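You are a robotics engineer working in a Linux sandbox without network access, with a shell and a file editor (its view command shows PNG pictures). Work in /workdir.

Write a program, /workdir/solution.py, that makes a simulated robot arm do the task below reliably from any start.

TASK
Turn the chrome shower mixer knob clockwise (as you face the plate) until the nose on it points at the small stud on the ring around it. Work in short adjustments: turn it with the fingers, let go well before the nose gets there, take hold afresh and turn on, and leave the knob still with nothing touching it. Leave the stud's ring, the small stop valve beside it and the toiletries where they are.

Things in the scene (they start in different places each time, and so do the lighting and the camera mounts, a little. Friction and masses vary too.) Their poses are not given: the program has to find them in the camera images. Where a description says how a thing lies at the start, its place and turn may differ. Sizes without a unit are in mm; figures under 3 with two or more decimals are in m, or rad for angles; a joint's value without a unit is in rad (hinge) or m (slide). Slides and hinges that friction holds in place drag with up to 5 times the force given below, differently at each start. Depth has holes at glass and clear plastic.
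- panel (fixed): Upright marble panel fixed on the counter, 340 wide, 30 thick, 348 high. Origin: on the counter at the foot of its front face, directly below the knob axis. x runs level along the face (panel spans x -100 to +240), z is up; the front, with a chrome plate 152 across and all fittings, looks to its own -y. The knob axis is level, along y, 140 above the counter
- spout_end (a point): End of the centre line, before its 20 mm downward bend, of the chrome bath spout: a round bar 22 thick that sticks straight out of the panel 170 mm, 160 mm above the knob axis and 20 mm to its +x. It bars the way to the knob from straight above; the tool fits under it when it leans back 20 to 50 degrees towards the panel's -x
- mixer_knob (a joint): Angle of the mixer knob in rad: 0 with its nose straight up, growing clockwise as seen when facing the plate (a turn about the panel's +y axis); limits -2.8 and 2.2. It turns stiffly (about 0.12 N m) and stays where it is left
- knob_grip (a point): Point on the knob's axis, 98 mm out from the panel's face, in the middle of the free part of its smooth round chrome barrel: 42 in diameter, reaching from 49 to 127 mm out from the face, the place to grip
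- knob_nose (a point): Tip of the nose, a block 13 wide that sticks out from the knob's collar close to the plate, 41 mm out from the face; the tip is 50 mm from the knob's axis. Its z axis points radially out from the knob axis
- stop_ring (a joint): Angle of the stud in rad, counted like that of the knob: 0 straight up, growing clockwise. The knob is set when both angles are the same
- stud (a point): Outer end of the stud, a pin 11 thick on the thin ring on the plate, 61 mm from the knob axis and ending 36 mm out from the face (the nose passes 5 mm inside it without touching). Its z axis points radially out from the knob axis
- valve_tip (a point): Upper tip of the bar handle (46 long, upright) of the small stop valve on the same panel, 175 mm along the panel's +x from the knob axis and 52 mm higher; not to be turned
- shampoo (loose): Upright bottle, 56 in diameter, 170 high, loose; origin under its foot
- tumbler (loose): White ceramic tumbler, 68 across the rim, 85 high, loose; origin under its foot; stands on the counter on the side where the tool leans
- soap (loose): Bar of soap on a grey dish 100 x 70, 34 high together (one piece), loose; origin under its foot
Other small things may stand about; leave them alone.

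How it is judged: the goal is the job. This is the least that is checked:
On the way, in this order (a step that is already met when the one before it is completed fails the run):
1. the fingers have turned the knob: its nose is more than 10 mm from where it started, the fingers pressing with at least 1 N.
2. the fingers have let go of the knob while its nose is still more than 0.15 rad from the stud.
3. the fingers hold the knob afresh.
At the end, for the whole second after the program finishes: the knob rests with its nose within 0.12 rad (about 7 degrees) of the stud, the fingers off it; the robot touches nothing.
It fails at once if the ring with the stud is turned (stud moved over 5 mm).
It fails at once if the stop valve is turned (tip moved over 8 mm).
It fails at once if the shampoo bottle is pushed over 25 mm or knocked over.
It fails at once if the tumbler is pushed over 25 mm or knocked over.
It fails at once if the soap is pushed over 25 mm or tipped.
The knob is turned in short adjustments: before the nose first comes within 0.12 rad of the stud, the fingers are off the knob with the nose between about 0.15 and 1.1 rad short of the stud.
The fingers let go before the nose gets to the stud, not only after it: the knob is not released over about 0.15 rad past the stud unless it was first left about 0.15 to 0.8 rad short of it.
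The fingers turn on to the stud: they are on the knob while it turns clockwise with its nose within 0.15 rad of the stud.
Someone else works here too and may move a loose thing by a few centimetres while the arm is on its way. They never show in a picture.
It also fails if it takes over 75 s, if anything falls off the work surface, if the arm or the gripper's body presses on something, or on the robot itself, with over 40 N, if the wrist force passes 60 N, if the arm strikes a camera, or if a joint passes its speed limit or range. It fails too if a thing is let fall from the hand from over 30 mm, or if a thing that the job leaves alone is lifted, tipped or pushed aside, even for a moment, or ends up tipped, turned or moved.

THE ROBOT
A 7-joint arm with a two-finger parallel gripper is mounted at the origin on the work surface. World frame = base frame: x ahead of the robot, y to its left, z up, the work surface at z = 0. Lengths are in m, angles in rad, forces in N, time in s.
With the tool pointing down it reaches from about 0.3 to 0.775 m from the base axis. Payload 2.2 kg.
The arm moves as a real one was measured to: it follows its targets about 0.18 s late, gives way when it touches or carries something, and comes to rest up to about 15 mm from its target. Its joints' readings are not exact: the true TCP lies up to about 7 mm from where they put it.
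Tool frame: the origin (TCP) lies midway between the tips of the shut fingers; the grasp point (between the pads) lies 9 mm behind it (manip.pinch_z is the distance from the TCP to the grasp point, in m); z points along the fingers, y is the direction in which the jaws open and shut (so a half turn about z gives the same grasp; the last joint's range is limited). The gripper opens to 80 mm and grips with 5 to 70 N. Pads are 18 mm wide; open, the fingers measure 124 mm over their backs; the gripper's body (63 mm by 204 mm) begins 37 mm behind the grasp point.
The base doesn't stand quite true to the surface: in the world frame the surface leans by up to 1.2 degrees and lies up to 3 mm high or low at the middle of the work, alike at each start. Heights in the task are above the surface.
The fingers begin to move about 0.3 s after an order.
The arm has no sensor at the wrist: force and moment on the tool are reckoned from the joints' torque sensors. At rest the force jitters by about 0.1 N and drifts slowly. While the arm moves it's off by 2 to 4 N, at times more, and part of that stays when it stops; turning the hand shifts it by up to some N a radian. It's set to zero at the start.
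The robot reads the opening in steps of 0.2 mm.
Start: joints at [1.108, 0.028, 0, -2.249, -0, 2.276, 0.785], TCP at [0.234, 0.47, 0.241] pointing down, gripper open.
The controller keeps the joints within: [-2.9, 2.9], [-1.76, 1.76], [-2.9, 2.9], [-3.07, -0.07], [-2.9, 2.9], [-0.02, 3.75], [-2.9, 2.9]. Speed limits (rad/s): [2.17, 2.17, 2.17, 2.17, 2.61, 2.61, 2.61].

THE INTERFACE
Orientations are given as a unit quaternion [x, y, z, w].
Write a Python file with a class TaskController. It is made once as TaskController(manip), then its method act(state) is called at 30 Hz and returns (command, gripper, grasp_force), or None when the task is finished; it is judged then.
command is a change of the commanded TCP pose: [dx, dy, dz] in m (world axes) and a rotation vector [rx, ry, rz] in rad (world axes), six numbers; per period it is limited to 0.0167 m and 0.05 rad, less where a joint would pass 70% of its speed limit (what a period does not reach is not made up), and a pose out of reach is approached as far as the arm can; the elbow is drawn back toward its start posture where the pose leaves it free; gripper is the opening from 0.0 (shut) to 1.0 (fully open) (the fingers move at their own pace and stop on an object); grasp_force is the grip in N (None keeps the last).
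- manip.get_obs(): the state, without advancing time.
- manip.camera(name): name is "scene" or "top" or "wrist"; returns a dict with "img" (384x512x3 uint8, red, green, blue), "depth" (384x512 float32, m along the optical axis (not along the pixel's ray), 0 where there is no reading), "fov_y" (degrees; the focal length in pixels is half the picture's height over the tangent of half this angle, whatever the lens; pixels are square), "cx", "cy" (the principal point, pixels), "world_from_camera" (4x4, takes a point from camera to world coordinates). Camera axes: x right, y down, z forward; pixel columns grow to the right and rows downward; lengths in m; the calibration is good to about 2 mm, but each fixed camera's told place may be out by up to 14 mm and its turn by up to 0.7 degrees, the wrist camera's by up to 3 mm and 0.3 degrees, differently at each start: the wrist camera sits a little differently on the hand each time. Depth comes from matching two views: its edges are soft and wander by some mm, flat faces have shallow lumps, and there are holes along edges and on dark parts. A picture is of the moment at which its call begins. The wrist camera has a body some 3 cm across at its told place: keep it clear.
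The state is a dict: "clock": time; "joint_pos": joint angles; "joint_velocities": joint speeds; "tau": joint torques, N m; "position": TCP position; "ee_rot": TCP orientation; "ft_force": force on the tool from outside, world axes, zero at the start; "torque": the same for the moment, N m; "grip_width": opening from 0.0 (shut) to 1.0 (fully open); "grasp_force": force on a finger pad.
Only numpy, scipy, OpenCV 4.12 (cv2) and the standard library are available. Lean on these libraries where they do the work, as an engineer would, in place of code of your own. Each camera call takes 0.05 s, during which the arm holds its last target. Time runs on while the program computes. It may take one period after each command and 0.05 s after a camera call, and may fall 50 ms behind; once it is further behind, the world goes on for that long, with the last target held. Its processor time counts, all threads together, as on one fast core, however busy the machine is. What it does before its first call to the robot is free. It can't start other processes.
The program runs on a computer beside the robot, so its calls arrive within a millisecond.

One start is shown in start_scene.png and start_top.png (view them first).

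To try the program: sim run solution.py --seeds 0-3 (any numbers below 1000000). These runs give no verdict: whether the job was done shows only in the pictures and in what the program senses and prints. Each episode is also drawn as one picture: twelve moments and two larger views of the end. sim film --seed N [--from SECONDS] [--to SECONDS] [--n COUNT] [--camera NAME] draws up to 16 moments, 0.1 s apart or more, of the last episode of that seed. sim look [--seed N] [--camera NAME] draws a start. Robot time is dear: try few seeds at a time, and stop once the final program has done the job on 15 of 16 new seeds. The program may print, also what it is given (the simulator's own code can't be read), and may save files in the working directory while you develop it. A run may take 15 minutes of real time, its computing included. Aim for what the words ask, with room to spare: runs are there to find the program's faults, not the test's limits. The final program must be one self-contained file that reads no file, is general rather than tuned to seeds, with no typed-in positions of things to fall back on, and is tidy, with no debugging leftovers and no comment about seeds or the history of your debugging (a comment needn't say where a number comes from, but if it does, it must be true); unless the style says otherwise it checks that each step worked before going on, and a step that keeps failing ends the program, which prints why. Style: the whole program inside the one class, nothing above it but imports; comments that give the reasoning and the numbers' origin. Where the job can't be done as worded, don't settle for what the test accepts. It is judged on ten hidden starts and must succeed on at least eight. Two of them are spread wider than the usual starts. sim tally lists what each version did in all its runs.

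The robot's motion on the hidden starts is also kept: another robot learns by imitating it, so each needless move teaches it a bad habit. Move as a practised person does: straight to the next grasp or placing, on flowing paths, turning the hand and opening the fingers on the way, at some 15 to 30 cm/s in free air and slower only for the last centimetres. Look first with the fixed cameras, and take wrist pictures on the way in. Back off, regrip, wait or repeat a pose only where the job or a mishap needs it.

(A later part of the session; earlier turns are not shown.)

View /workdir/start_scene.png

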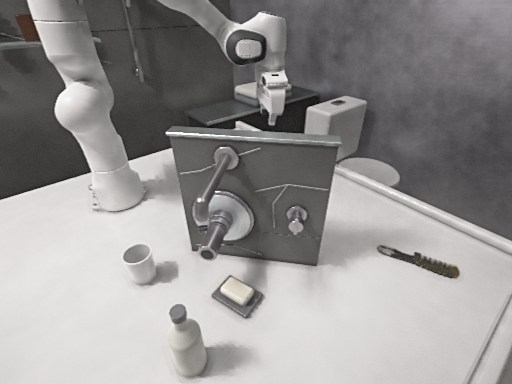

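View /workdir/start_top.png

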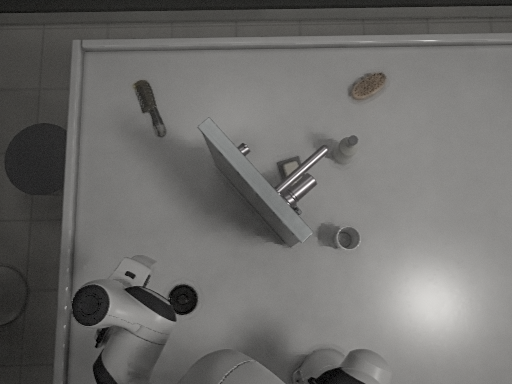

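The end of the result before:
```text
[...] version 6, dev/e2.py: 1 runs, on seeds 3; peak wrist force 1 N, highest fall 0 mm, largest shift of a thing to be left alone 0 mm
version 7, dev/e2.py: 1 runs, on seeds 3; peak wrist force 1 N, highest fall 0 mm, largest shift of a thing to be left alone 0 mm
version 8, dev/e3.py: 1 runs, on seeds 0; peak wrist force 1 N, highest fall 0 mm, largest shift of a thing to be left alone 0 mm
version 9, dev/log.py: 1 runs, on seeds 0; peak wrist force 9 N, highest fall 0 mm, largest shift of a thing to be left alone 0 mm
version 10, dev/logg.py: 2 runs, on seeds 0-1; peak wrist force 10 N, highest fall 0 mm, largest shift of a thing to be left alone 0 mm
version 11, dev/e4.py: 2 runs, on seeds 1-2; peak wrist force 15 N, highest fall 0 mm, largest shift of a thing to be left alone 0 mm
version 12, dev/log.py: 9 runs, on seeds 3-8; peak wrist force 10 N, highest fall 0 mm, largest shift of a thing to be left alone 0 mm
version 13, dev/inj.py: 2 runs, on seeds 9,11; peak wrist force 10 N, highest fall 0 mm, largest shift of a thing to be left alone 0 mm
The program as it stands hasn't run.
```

```bash
cd /workdir && sed -n 275,292p solution.py; cat dev/tm.py; cd dev; OMP_NUM_THREADS=1 python3 tm.py 2>&1 | tail -30
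```

```bash
cd /workdir && bash dev/go2.sh 5
```

```text
        # The arm was measured to trail a moving target by 0.24 s; a chain of short lags models
        # that. What it is off beyond this goes to a PI correction (higher gains ring), at low
        # speed only. While the fingers are on the barrel, only the turn about it is free.
        share, due = self.elapsed / (0.24 / len(self.due) + self.elapsed), (point, hand)
        for stage, lagging in enumerate(self.due):
            due = self.due[stage] = self.blend(lagging, due, share)
        before, self.error = self.error, self.difference(due, self.real())
        change = 0.3 * (self.error - before) + 3.0 * self.DT * self.error
        if self.on_barrel():
            axis = turn.apply([0, 1, 0])
            change = np.r_[0, 0, 0, axis * (axis @ change[3:])]
        if correct:
            limit = np.repeat([0.04, 0.15], 3)
            self.trim = np.clip(self.trim + change, -limit, limit)

        hand = Rotation.from_rotvec(self.trim[3:]) * hand
        previous, self.target = self.target, (point + self.trim[:3] + hand.apply(self.pinch), hand)
        return self.difference(self.target, previous), float(not self.holding), self.GRIP_FORCE
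import sys,time;sys.path.insert(0,'..')
from kin import *
from solution import TaskController as TC
D=rd('95986');W=[p for p in D['pics'] if p[0]=='wrist']
class M:
    pinch_z=.0088
    def camera(s,n): return s.c
    def get_obs(s): return s.st
m=M();T=TC(m);m.c=D['pics'][0][2];t=time.process_time();T.seen=T.find_panel();print(time.process_time()-t);T.pose=T.at_knob(.7)
for p in W: m.c,m.st=p[2:];t=time.process_time();T.look();print(round(time.process_time()-t,3),T.gaps[-1],T.choice)
0.05025759299999999
0.113 1.2844420239977503 2
0.108 1.302931560504574 4
0.106 1.3124715124558781 4
0.13 1.2996310884422428 4
0.121 0.004347882628765898 4
```

```text
seed 5: ran (25.82 s, 0.05 s of it while the program computed)
  peaks : {'wrist_N': 10.22, 'joint_speed': 0.43}
    log 31595
    look 3.17 None [1.47] 0 [561.7 187.2 136. ]
    look 3.50 None [1.459] 0 [560.4 189.1 136. ]
    look 3.72 None [1.457] 0 [559.8 190.9 136.3]
    look 4.10 None [1.445] 0 [559.9 192.6 137.9]
    look 18.92 None [-0.16] 0 [560.2 192.5 136.7]
    look 19.47 None [-0.166] 0 [560.5 192.9 137.4]
    look 24.42 None [0.026] 0 [560.2 192.4 136.7]
    Knob set: the nose is 0.026 rad from the stud.
1 run
31595 o [0.561 0.194 0.14 ] yaw 46 maxdt 0.133 maxF 17 maxtrim [0.012 0.008 0.006 0.022 0.035 0.017]
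   [5.8s d7.8 l-0.0 a50.6 ..7.2s d7.2 l0.9 a27.4 [9.0s d7.0 l0.1 a49.9 ..10.4s d6.2 l1.1 a27.1 [12.2s d7.1 l0.2 a49.8 ..13.6s d6.3 l1.1 a27.3 [15.5s d7.2 l0.3 a49.8 ..16.9s d6.4 l1.1 a27.8 [21.9s d9.8 l0.7 a40.8 ..22.9s d10.1 l0.4 a50.5
   ['hand-barrel 0.3@20.9', 'hand-spout 3.1@13.2', 'finger-barrel 5.4@18.1', 'l5hub-panel 7.9@17.1', 'l6-panel 16.0@10.6', 'l5b-panel 18.7@17.1', 'hand-rim 25.3@5.0', 'l7-spout 29.1@7.4']
```

View /workdir/m.png

```bash
cd /workdir/dev && cat an.py | head -70; sed -n 1,40p kin.py
```

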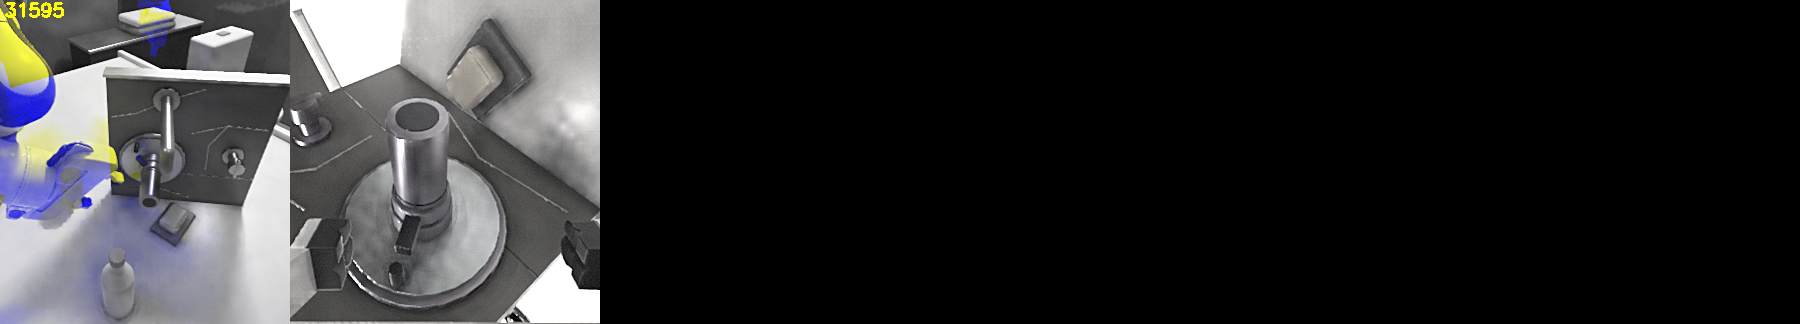

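```text
import sys
from geo import *
import geo
np.set_printoptions(suppress=True,linewidth=250)
def show(h,every=3,t0=0,t1=99):
    D=rd(h);lg=D['log'];best={}
    ref=[l for l in lg if l['st']['grasp_force']>50];ref=ref[5] if ref else lg[-1];o,Rp=ref['o'],ref['R'];prev=False;grips=[]
    from u import cloud
    from scipy.spatial import cKDTree
    W=np.vstack([(lambda P,ok:P[ok])(*cloud(p[2])) for p in D['pics'] if p[0]=='wrist']);W=(W-o)@Rp
    cap=W[(-W[:,1]>.16)&(abs(W[:,2]-.022)<.012)];rim=W[(abs(W[:,2]+.062)<.01)&(W[:,0]<-.05)&(W[:,0]>-.25)&(-W[:,1]>.03)&(-W[:,1]<.2)];rim[:,2]=-.055
    KC=cKDTree(cap) if len(cap)>30 else None;KR=cKDTree(rim) if len(rim)>30 else None
    for i,l in enumerate(lg):
        st=l['st'];Rm=R.from_quat(st['ee_rot']).as_matrix();g=(st['position']-.0088*Rm[:,2]-o)@Rp;M=Rp.T@Rm
        e=R.from_matrix(M@np.array([[0,-1,0],[-1,0,0],[0,0,-1]])).as_euler('ZYX')*[1,-1,1];a=e[1]
        dl=np.array([g[0]*np.sin(a)-g[2]*np.cos(a),g[0]*np.cos(a)+g[2]*np.sin(a),-g[1]])*1e3
        c={k:v for k,v in toolclear(g,M).items() if k[1] not in('sham','tumb')}
        c.update({k:v for k,v in clear(st['joint_pos'],o[:2],np.arctan2(Rp[1,0],Rp[0,0])).items() if k[0][:2] in('l4','l5') or k[0]=='l6'})
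        if st['grip_width']>.95 and abs(dl[0])<25: c['finger','barrel']=.019-abs(dl[1])/1e3
        if KC: c['cam','cap']=KC.query(g+M@CAM[0],10)[0][-1]-.015
        if KR and np.linalg.norm(g)<.16: H=HAND@M.T+g;H=H[H[:,2]<H[:,2].min()+.03];c['hand','rim']=KR.query(H,10)[0][:,-1].min()
        for k,v in c.items():
            if k not in best or v<best[k][0]: best[k]=(v,st['clock'])
        on=st['grasp_force']>30
        if on!=prev: grips.append('%s%.1fs d%.1f l%.1f a%.1f'%('[' if on else '..',st['clock'],dl[0],dl[1],np.degrees(a)))
        prev=on
        if every and i%every==0 and t0<st['clock']<t1: print('%.2f'%st['clock'],'H' if l['hold'] else ' ','w%.1f F%4.1f'%(st['grip_width']*80,st['grasp_force']),'dep/lat/out',dl.round(1),'want %.1f'%np.degrees(l['pose'][4]),'ang',np.degrees(e).round(1),'f',(st['ft_force']@Rm).round(0),'sp %.1f ba %.1f'%(c['hand','spout']*1e3,c['hand','barrel']*1e3),'trim',(l['trim'][:3]@Rp*1e3).round(),np.degrees(l['trim'][3:]@Rp).round(1))
    print(h,'o',o.round(3),'yaw %.0f'%np.degrees(np.arctan2(Rp[1,0],Rp[0,0])),'maxdt %.3f'%np.diff([l['st']['clock'] for l in lg]).max(),'maxF %.0f'%max(np.linalg.norm(l['st']['ft_force']) for l in lg),'maxtrim',(abs(np.array([l['trim'] for l in lg])).max(0)).round(3));print('  ',*grips)
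    print('  ',[f'{k[0]}-{k[1]} {best[k][0]*1e3:.1f}@{best[k][1]:.1f}' for k in sorted(best,key=best.get)[:8]])
if __name__=='__main__':
    for h in sys.argv[1].split(','): show(h,*([int(sys.argv[2])]+[float(x) for x in sys.argv[3:]]))
import numpy as np
from scipy.spatial.transform import Rotation as R
A=[0,0,0,.0825,-.0825,0,.088];D=[.333,0,.316,0,.384,0,0];AL=np.array([0,-1,1,1,-1,1,1])*np.pi/2
Q0=np.array([1.108,0.028,0,-2.249,0,2.276,0.785])
LO=np.array([-2.9,-1.76,-2.9,-3.07,-2.9,-.02,-2.9]);HI=np.array([2.9,1.76,2.9,-.07,2.9,3.75,2.9])
def fk(q):
    T=np.eye(4);out=[]
    for a,d,al,t in zip(A,D,AL,q):
        c,s,ca,sa=np.cos(t),np.sin(t),np.cos(al),np.sin(al)
        T=T@np.array([[c,-s,0,a],[s*ca,c*ca,-sa,-d*sa],[s*sa,c*sa,ca,d*ca],[0,0,0,1]]);out.append(T)
    E=np.eye(4);E[:3,:3]=R.from_euler('z',-np.pi/4).as_matrix();E[2,3]=.107+.1122
    out.append(T@E);return out
def jac(F):
    p=F[7][:3,3];return np.array([np.r_[np.cross(T[:3,2],p-T[:3,3]),T[:3,2]] for T in F[:7]]).T
def ik(q,p,Rm,n=6,k=.1):
    for _ in range(n):
        F=fk(q);J=jac(F);e=np.r_[p-F[7][:3,3],R.from_matrix(Rm@F[7][:3,:3].T).as_rotvec()]
        Ji=J.T@np.linalg.inv(J@J.T+1e-5*np.eye(6))
        q=np.clip(q+Ji@e+k*(np.eye(7)-Ji@J)@(Q0-q),LO,HI)
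    return q
# capsules (frame index, a, b, r)
CAP={'l4':(3,(0,0,-.06),(0,0,.06),.06),'l5a':(4,(0,0,-.31),(0,0,-.21),.06),'l5b':(4,(0,.085,-.2),(0,.075,0),.04),'l5hub':(4,(0,.03,0),(0,.07,0),.052),
'l6':(5,(0,0,-.03),(0,0,.01),.052),'l6b':(5,(.088,.04,0),(.088,-.02,0),.047),'l7':(6,(0,0,.0),(0,0,.09),.045),'l7g':(6,(.02,.02,.08),(.045,.045,.08),.028),
'cam':(7,(.08,0,-.092),(.04,0,-.1),.02),'f1':(7,(0,.048,-.008),(0,.05,-.05),.012),'f2':(7,(0,-.048,-.008),(0,-.05,-.05),.012),
'h1':(7,(0,-.082,-.066),(0,.082,-.066),.024),'h2':(7,(0,-.07,-.085),(0,.07,-.085),.03)}
def pts(F):
    t=np.linspace(0,1,12)[:,None]
    return {k:((np.array(a)*(1-t)+np.array(b)*t)@F[i][:3,:3].T+F[i][:3,3],r) for k,(i,a,b,r) in CAP.items()}
def boxd(P,lo,hi): return np.linalg.norm(np.maximum(0,np.maximum(lo-P,P-hi)),axis=1)
def clear(q,o,yaw):
    Rp=R.from_euler('z',yaw).as_matrix();res={}
    for k,(P,r) in pts(fk(q)).items():
        L=(P-np.r_[o,0])@Rp
        res[k,'panel']=boxd(L,np.array([-.105,-.005,0]),np.array([.245,.035,.348])).min()-r
        res[k,'spout']=min(boxd(L,np.array([.02,-.17,.3]),np.array([.02,0,.3])).min(),boxd(L,np.array([.02,-.17,.28]),np.array([.02,-.17,.3])).min())-r-.011
    return res
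def tool(a,b):
    back=np.array([-np.sin(a)*np.cos(b),-np.sin(b),np.cos(a)*np.cos(b)]);y=-np.array([np.cos(a),0,np.sin(a)]);z=-back
    return np.c_[np.cross(y,z),y,z]
import pickle
```

```bash
cd /workdir/dev && OMP_NUM_THREADS=1 python3 an.py 31595 3 18.5 23.2 | cut -c1-220;  OMP_NUM_THREADS=1 python3 an.py 31595 3 3.8 6 | cut -c1-220
```

```text
18.55   w80.0 F 0.0 dep/lat/out [-83.  -13.3 144.4] want 50.0 ang [ 0.4 50.6 19.9] f [ 6.  3. -6.] sp 43.2 ba 101.2 trim [-4. 11. -0.] [-0.6  0.1  0.9]
18.65   w80.0 F 0.0 dep/lat/out [-88.6 -15.9 145.4] want 50.0 ang [ 1.1 50.5 20.2] f [ 6.  4. -6.] sp 48.3 ba 106.6 trim [-4. 10. -1.] [-0.4  0.3  0.7]
18.75   w80.0 F 0.0 dep/lat/out [-92.5 -19.1 145.8] want 50.0 ang [ 1.5 50.4 20.6] f [ 8.  4. -5.] sp 52.7 ba 110.3 trim [-4.  8.  0.] [-0.1  0.4  0.5]
18.85   w80.0 F 0.0 dep/lat/out [-96.3 -22.2 146.6] want 50.0 ang [ 1.5 50.2 21.2] f [ 8.  3. -5.] sp 57.1 ba 114.0 trim [-3.  6.  2.] [0.1 0.4 0.3]
19.00   w80.0 F 0.0 dep/lat/out [-100.9  -24.3  148.6] want 50.0 ang [ 1.  50.  21.9] f [ 6.  4. -5.] sp 61.6 ba 118.9 trim [-2.  4.  3.] [0.3 0.4 0.2]
19.10   w80.0 F 0.0 dep/lat/out [-102.1  -23.6  149.6] want 50.0 ang [ 0.8 50.  22.1] f [ 7.  4. -6.] sp 62.1 ba 120.4 trim [-1.  3.  3.] [0.4 0.4 0.2]
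19.20   w80.0 F 0.0 dep/lat/out [-101.9  -23.2  149.5] want 50.0 ang [ 0.7 50.  22.1] f [ 5.  4. -6.] sp 61.8 ba 120.3 trim [0. 1. 3.] [0.4 0.4 0.1]
19.30   w80.0 F 0.0 dep/lat/out [-99.7 -22.6 148.6] want 50.0 ang [ 1.1 49.8 21.6] f [ 8.  3. -7.] sp 59.1 ba 117.9 trim [2. 1. 2.] [ 0.4  0.3 -0.1]
19.40   w80.0 F 0.0 dep/lat/out [-90.9 -20.4 146.4] want 50.0 ang [ 1.3 49.5 20.5] f [ 8.  3. -9.] sp 50.6 ba 109.0 trim [3. 2. 1.] [ 0.5  0.2 -0.3]
19.55   w80.0 F 0.0 dep/lat/out [-65.1 -14.8 134.5] want 50.0 ang [ 0.2 49.1 19.6] f [ 9.  1. -5.] sp 30.4 ba 81.0 trim [ 1.  1. -1.] [ 0.4 -0.1 -0.2]
19.65   w80.0 F 0.0 dep/lat/out [-48.6 -13.8 123.8] want 50.0 ang [-0.3 48.7 19.5] f [ 7.  3. -5.] sp 25.3 ba 62.0 trim [-0. -2. -1.] [ 0.1 -0.6 -0.3]
19.75   w80.0 F 0.0 dep/lat/out [-37.1 -14.3 116.9] want 50.0 ang [-0.5 48.5 19.2] f [ 7.  2. -5.] sp 27.0 ba 49.0 trim [-1. -6. -0.] [-0.2 -1.1 -0.4]
19.85   w80.0 F 0.0 dep/lat/out [-29.1 -14.3 114.4] want 50.0 ang [-0.5 48.7 18.6] f [ 6.  4. -5.] sp 27.4 ba 40.8 trim [ 0. -8.  0.] [-0.4 -1.4 -0.4]
19.95   w80.0 F 0.0 dep/lat/out [-22.5 -12.6 114.6] want 50.0 ang [-0.4 49.1 18.1] f [ 8.  3. -5.] sp 25.8 ba 34.7 trim [ 2. -8.  0.] [-0.5 -1.6 -0.4]
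20.05   w80.0 F 0.0 dep/lat/out [-15.9  -9.9 115. ] want 50.0 ang [-0.3 49.5 17.7] f [ 6.  5. -5.] sp 23.4 ba 28.6 trim [ 4. -8. -1.] [-0.6 -1.7 -0.4]
20.15   w80.0 F 0.0 dep/lat/out [ -8.9  -7.2 114.3] want 50.0 ang [-0.1 49.8 17.4] f [ 6.  2. -4.] sp 21.4 ba 21.8 trim [ 5. -7. -1.] [-0.7 -1.7 -0.4]
20.25   w80.0 F 0.0 dep/lat/out [ -2.   -4.9 112.6] want 49.1 ang [ 0.  49.9 17.2] f [ 7.  3. -6.] sp 20.7 ba 14.7 trim [ 6. -6. -2.] [-0.7 -1.7 -0.5]
20.35   w80.0 F 0.0 dep/lat/out [  3.4  -4.6 110.8] want 47.0 ang [ 0.1 49.8 17. ] f [ 7.  5. -5.] sp 21.4 ba 9.1 trim [ 5. -6. -2.] [-0.8 -1.6 -0.5]
20.45   w80.0 F 0.0 dep/lat/out [  6.3  -6.  110.1] want 44.5 ang [ 0.3 49.5 16.7] f [ 8.  3. -5.] sp 22.8 ba 6.2 trim [ 5. -6. -1.] [-0.7 -1.3 -0.5]
20.55   w80.0 F 0.0 dep/lat/out [  7.8  -8.1 110.7] want 42.1 ang [ 0.6 48.5 16.3] f [ 8.  3. -5.] sp 23.2 ba 4.7 trim [ 6. -6. -0.] [-0.5 -0.7 -0.5]
20.65   w80.0 F 0.0 dep/lat/out [ 10.   -9.4 111.8] want 40.8 ang [ 0.7 46.4 16.3] f [ 8.  4. -5.] sp 21.1 ba 3.1 trim [ 6. -5.  2.] [-0.5 -0.4 -0.6]
20.75   w80.0 F 0.0 dep/lat/out [ 12.1  -7.6 112.1] want 40.7 ang [ 0.7 44.1 16.5] f [ 8.  2. -6.] sp 16.8 ba 1.2 trim [ 5. -4.  3.] [-0.4 -0.3 -0.8]
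20.85   w80.0 F 0.0 dep/lat/out [ 12.8  -2.9 111. ] want 40.7 ang [ 0.6 42.7 16.6] f [ 8.  2. -6.] sp 12.3 ba 0.5 trim [ 4. -4.  4.] [-0.4 -0.1 -0.9]
20.95   w80.0 F 0.0 dep/lat/out [ 12.    1.3 109.6] want 40.7 ang [ 0.3 42.1 16.6] f [ 8.  4. -4.] sp 10.1 ba 0.6 trim [ 1. -4.  3.] [-0.4  0.1 -0.9]
21.05   w80.0 F 0.0 dep/lat/out [ 10.5   3.1 110.2] want 40.7 ang [ 0.1 41.8 16.6] f [ 8.  3. -4.] sp 8.2 ba 2.0 trim [-0. -4.  2.] [-0.3  0.4 -0.8]
21.15 H w80.0 F 0.0 dep/lat/out [  9.5   2.1 112.1] want 40.7 ang [-0.  41.6 16.5] f [ 9.  2. -5.] sp 7.1 ba 3.7 trim [-1. -2.  2.] [-0.2  0.6 -0.6]
21.25 H w80.0 F 0.0 dep/lat/out [  9.    0.5 113.8] want 40.7 ang [-0.1 41.3 16.5] f [ 9.  1. -5.] sp 6.7 ba 4.6 trim [-2. -1.  2.] [-0.2  0.8 -0.5]
21.35 H w80.0 F 0.0 dep/lat/out [  8.8  -0.1 114.2] want 40.7 ang [-0.1 41.2 16.4] f [ 8.  1. -5.] sp 6.6 ba 4.9 trim [-2.  1.  2.] [-0.1  0.9 -0.3]
21.45 H w78.8 F 0.0 dep/lat/out [  9.   -0.1 113.9] want 40.7 ang [-0.  41.1 16.4] f [ 9.  1. -4.] sp 6.8 ba 4.7 trim [-3.  2.  2.] [ 0.   1.  -0.2]
21.55 H w70.8 F 0.0 dep/lat/out [  9.3  -0.1 113.1] want 40.7 ang [ 0.  41.  16.5] f [ 9.  2. -4.] sp 7.3 ba 4.3 trim [-4.  3.  2.] [ 0.1  1.1 -0.1]
21.65 H w61.1 F 0.0 dep/lat/out [  9.7  -0.5 112.2] want 40.7 ang [ 0.  40.9 16.5] f [ 9.  2. -4.] sp 8.2 ba 3.7 trim [-4.  4.  2.] [ 0.1  1.1 -0.1]
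21.75 H w51.2 F 0.0 dep/lat/out [  9.9  -1.2 111.4] want 40.7 ang [ 0.1 40.8 16.6] f [ 8.  2. -4.] sp 9.1 ba 3.0 trim [-5.  4.  2.] [ 0.2  1.1 -0. ]
21.85 H w41.2 F 1.4 dep/lat/out [  9.8   0.7 111.1] want 40.7 ang [ 0.1 40.9 16.6] f [10. -0. -2.] sp 8.3 ba 3.0 trim [-5.  5.  2.] [ 0.2  1.2 -0. ]
21.95 H w40.0 F60.0 dep/lat/out [  9.8   0.8 111. ] want 41.5 ang [ 0.1 40.8 16.5] f [14.  2.  2.] sp 8.4 ba 3.0 trim [-5.  5.  2.] [ 0.2  1.2 -0. ]
22.05 H w40.0 F60.0 dep/lat/out [  9.8   0.8 111. ] want 43.7 ang [ 0.1 40.8 16.5] f [14.  1.  2.] sp 8.4 ba 3.0 trim [-5.  5.  2.] [ 0.2  1.  -0. ]
22.15 H w40.0 F60.1 dep/lat/out [  9.8   0.9 111. ] want 46.4 ang [-0.  40.8 16.6] f [13.  3.  3.] sp 8.2 ba 3.0 trim [-5.  5.  2.] [ 0.2  0.5 -0. ]
22.25 H w40.0 F60.1 dep/lat/out [  9.8   0.8 110.9] want 49.0 ang [-0.1 41.9 16.7] f [13.  2.  4.] sp 8.9 ba 2.9 trim [-5.  5.  2.] [ 0.2 -0.1  0. ]
22.35 H w40.0 F60.1 dep/lat/out [  9.9   0.7 110.9] want 50.9 ang [-0.2 44.4 16.8] f [13.  2. -0.] sp 11.1 ba 2.9 trim [-5.  5.  2.] [ 0.2 -0.5  0. ]
22.45 H w40.0 F60.1 dep/lat/out [ 10.    0.5 110.8] want 51.3 ang [-0.2 47.  16.7] f [11.  3.  0.] sp 14.5 ba 2.8 trim [-5.  5.  2.] [ 0.2 -0.6  0. ]
22.55 H w40.0 F60.1 dep/lat/out [ 10.1   0.4 110.7] want 51.3 ang [-0.2 48.9 16.6] f [10.  4.  1.] sp 16.8 ba 2.7 trim [-5.  5.  2.] [ 0.2 -0.6  0. ]
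22.65   w40.0 F60.1 dep/lat/out [ 10.1   0.4 110.7] want 51.3 ang [-0.1 49.8 16.6] f [10.  3.  1.] sp 17.9 ba 2.7 trim [-5.  5.  2.] [ 0.2 -0.8  0. ]
22.75   w40.0 F60.1 dep/lat/out [ 10.1   0.4 110.6] want 51.3 ang [-0.1 50.1 16.5] f [10.  4.  1.] sp 18.3 ba 2.7 trim [-5.  5.  2.] [ 0.2 -1.   0. ]
22.85   w40.0 F60.1 dep/lat/out [ 10.1   0.4 110.6] want 51.3 ang [-0.1 50.3 16.5] f [10.  4.  2.] sp 18.6 ba 2.7 trim [-5.  5.  2.] [ 0.2 -1.3  0. ]
22.95   w43.6 F 0.0 dep/lat/out [ 10.    0.3 110.4] want 51.3 ang [-0.2 50.6 16.6] f [ 7.  4. -5.] sp 18.9 ba 2.8 trim [-5.  5.  2.] [ 0.2 -1.5  0. ]
23.05   w52.6 F 0.0 dep/lat/out [  9.4  -0.1 109.6] want 50.8 ang [-0.4 50.9 17. ] f [ 7.  5. -4.] sp 19.7 ba 3.2 trim [-5.  5.  3.] [ 0.1 -1.5  0.1]
23.15   w62.3 F 0.0 dep/lat/out [  8.8  -1.3 109.7] want 50.2 ang [-0.5 51.  17.2] f [ 8.  5. -4.] sp 20.6 ba 3.7 trim [-5.  5.  3.] [-0.  -1.4  0.2]
31595 o [0.561 0.194 0.14 ] yaw 46 maxdt 0.133 maxF 17 maxtrim [0.012 0.008 0.006 0.022 0.035 0.017]
   [5.8s d7.8 l-0.0 a50.6 ..7.2s d7.2 l0.9 a27.4 [9.0s d7.0 l0.1 a49.9 ..10.4s d6.2 l1.1 a27.1 [12.2s d7.1 l0.2 a49.8 ..13.6s d6.3 l1.1 a27.3 [15.5s d7.2 l0.3 a49.8 ..16.9s d6.4 l1.1 a27.8 [21.9s d9.8 l0.7 a40.8 ..22.9s 
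   ['hand-barrel 0.3@20.9', 'hand-spout 3.1@13.2', 'finger-barrel 5.4@18.1', 'l5hub-panel 7.9@17.1', 'l6-panel 16.0@10.6', 'l5b-panel 18.7@17.1', 'hand-rim 25.3@5.0', 'l7-spout 29.1@7.4']
3.90   w80.0 F 0.0 dep/lat/out [-125.6  -20.7  157.9] want 49.4 ang [-1.8 45.4 22.2] f [ 7.  4. -4.] sp 68.7 ba 145.9 trim [-1. -1.  3.] [-0.   0.  -0.5]
4.00   w80.0 F 0.0 dep/lat/out [-104.6  -20.2  151.2] want 49.7 ang [-1.8 46.7 21.3] f [ 9.  5. -7.] sp 55.7 ba 124.0 trim [-1. -1.  3.] [-0.1 -0.1 -0.5]
4.10   w80.0 F 0.0 dep/lat/out [-82.6 -18.7 142.3] want 49.9 ang [-1.6 47.5 20.5] f [ 8.  2. -6.] sp 40.4 ba 100.3 trim [-3. -2.  4.] [-0.3 -0.4 -0.3]
4.25   w80.0 F 0.0 dep/lat/out [-55.9 -18.2 127.8] want 50.0 ang [-1.1 48.1 19.4] f [ 7.  3. -5.] sp 28.8 ba 70.5 trim [-5. -5.  6.] [-0.5 -0.9 -0.4]
4.35   w80.0 F 0.0 dep/lat/out [-46.2 -17.7 121.9] want 50.0 ang [-0.8 48.3 18.9] f [ 6.  3. -5.] sp 29.0 ba 59.4 trim [-4. -7.  6.] [-0.7 -1.3 -0.4]
4.45   w80.0 F 0.0 dep/lat/out [-39.2 -15.1 118.8] want 50.0 ang [-0.6 48.8 18.3] f [ 6.  2. -5.] sp 28.0 ba 51.9 trim [-2. -9.  5.] [-0.8 -1.5 -0.4]
4.55   w80.0 F 0.0 dep/lat/out [-32.2 -11.2 117.1] want 50.0 ang [-0.4 49.3 17.8] f [ 8.  4. -7.] sp 25.3 ba 44.7 trim [-0. -9.  2.] [-0.9 -1.6 -0.4]
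4.65   w80.0 F 0.0 dep/lat/out [-23.9  -7.9 115.5] want 50.0 ang [-0.2 49.6 17.4] f [ 7.  3. -5.] sp 22.6 ba 36.4 trim [ 1. -9.  0.] [-0.9 -1.7 -0.4]
4.75   w80.0 F 0.0 dep/lat/out [-14.8  -6.  113.6] want 50.0 ang [-0.  49.7 17.2] f [ 7.  3. -5.] sp 21.2 ba 27.2 trim [ 2. -9. -1.] [-0.9 -1.8 -0.4]
4.85   w80.0 F 0.0 dep/lat/out [ -6.2  -5.1 111.7] want 50.0 ang [ 0.1 49.7 17.1] f [ 7.  4. -4.] sp 21.3 ba 18.4 trim [ 3. -9. -1.] [-0.9 -1.8 -0.5]
4.95   w80.0 F 0.0 dep/lat/out [  0.8  -4.6 110.4] want 50.0 ang [ 0.1 49.7 17.1] f [ 6.  3. -5.] sp 21.6 ba 11.3 trim [ 3. -9. -1.] [-0.9 -1.9 -0.6]
5.05   w80.0 F 0.0 dep/lat/out [  4.7  -4.3 110.2] want 50.0 ang [ 0.  49.8 17.1] f [ 6.  2. -4.] sp 21.5 ba 7.7 trim [ 3. -9. -0.] [-0.9 -1.9 -0.6]
5.15 H w80.0 F 0.0 dep/lat/out [  5.7  -3.8 111.1] want 50.0 ang [-0.2 50.  17.1] f [ 6.  1. -5.] sp 20.8 ba 6.8 trim [ 4. -8.  0.] [-0.9 -1.9 -0.5]
5.25 H w80.0 F 0.0 dep/lat/out [  5.4  -3.1 112.1] want 50.0 ang [-0.4 50.2 17.1] f [ 7.  2. -6.] sp 19.9 ba 7.4 trim [ 4. -7. -0.] [-1.  -1.8 -0.4]
5.35 H w80.0 F 0.0 dep/lat/out [  5.4  -2.4 112.5] want 50.0 ang [-0.5 50.4 17.2] f [ 8.  3. -5.] sp 19.4 ba 7.6 trim [ 4. -6. -0.] [-1.  -1.6 -0.3]
5.45 H w76.6 F 0.0 dep/lat/out [  5.8  -1.5 112.1] want 50.0 ang [-0.6 50.5 17.2] f [ 9.  4. -4.] sp 19.0 ba 7.1 trim [ 4. -5. -1.] [-1.  -1.5 -0.1]
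5.55 H w67.7 F 0.0 dep/lat/out [  6.5  -0.4 111.3] want 50.0 ang [-0.7 50.6 17.2] f [10.  5. -5.] sp 18.7 ba 6.3 trim [ 4. -5. -2.] [-1.1 -1.3  0.1]
5.65 H w57.7 F 0.0 dep/lat/out [  7.2   0.3 110.6] want 50.0 ang [-0.8 50.7 17.2] f [ 9.  6. -6.] sp 18.6 ba 5.5 trim [ 3. -4. -2.] [-1.1 -1.1  0.3]
5.75 H w47.8 F 0.0 dep/lat/out [  7.7   0.2 110.1] want 50.0 ang [-0.6 50.6 17.1] f [10.  4. -6.] sp 19.0 ba 5.0 trim [ 2. -4. -3.] [-1.1 -0.9  0.5]
5.85 H w40.7 F59.9 dep/lat/out [  7.8  -0.  110. ] want 49.9 ang [-0.3 50.6 16.9] f [ 9.  1. -8.] sp 19.2 ba 4.8 trim [ 2. -4. -3.] [-1.1 -0.7  0.5]
5.95 H w40.7 F59.9 dep/lat/out [  7.8   0.  110. ] want 48.9 ang [-0.2 50.6 16.9] f [ 9.  2. -5.] sp 19.2 ba 4.8 trim [ 2. -4. -3.] [-1.1 -0.5  0.5]
31595 o [0.561 0.194 0.14 ] yaw 46 maxdt 0.133 maxF 17 maxtrim [0.012 0.008 0.006 0.022 0.035 0.017]
   [5.8s d7.8 l-0.0 a50.6 ..7.2s d7.2 l0.9 a27.4 [9.0s d7.0 l0.1 a49.9 ..10.4s d6.2 l1.1 a27.1 [12.2s d7.1 l0.2 a49.8 ..13.6s d6.3 l1.1 a27.3 [15.5s d7.2 l0.3 a49.8 ..16.9s d6.4 l1.1 a27.8 [21.9s d9.8 l0.7 a40.8 ..22.9s 
   ['hand-barrel 0.3@20.9', 'hand-spout 3.1@13.2', 'finger-barrel 5.4@18.1', 'l5hub-panel 7.9@17.1', 'l6-panel 16.0@10.6', 'l5b-panel 18.7@17.1', 'hand-rim 25.3@5.0', 'l7-spout 29.1@7.4']
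```

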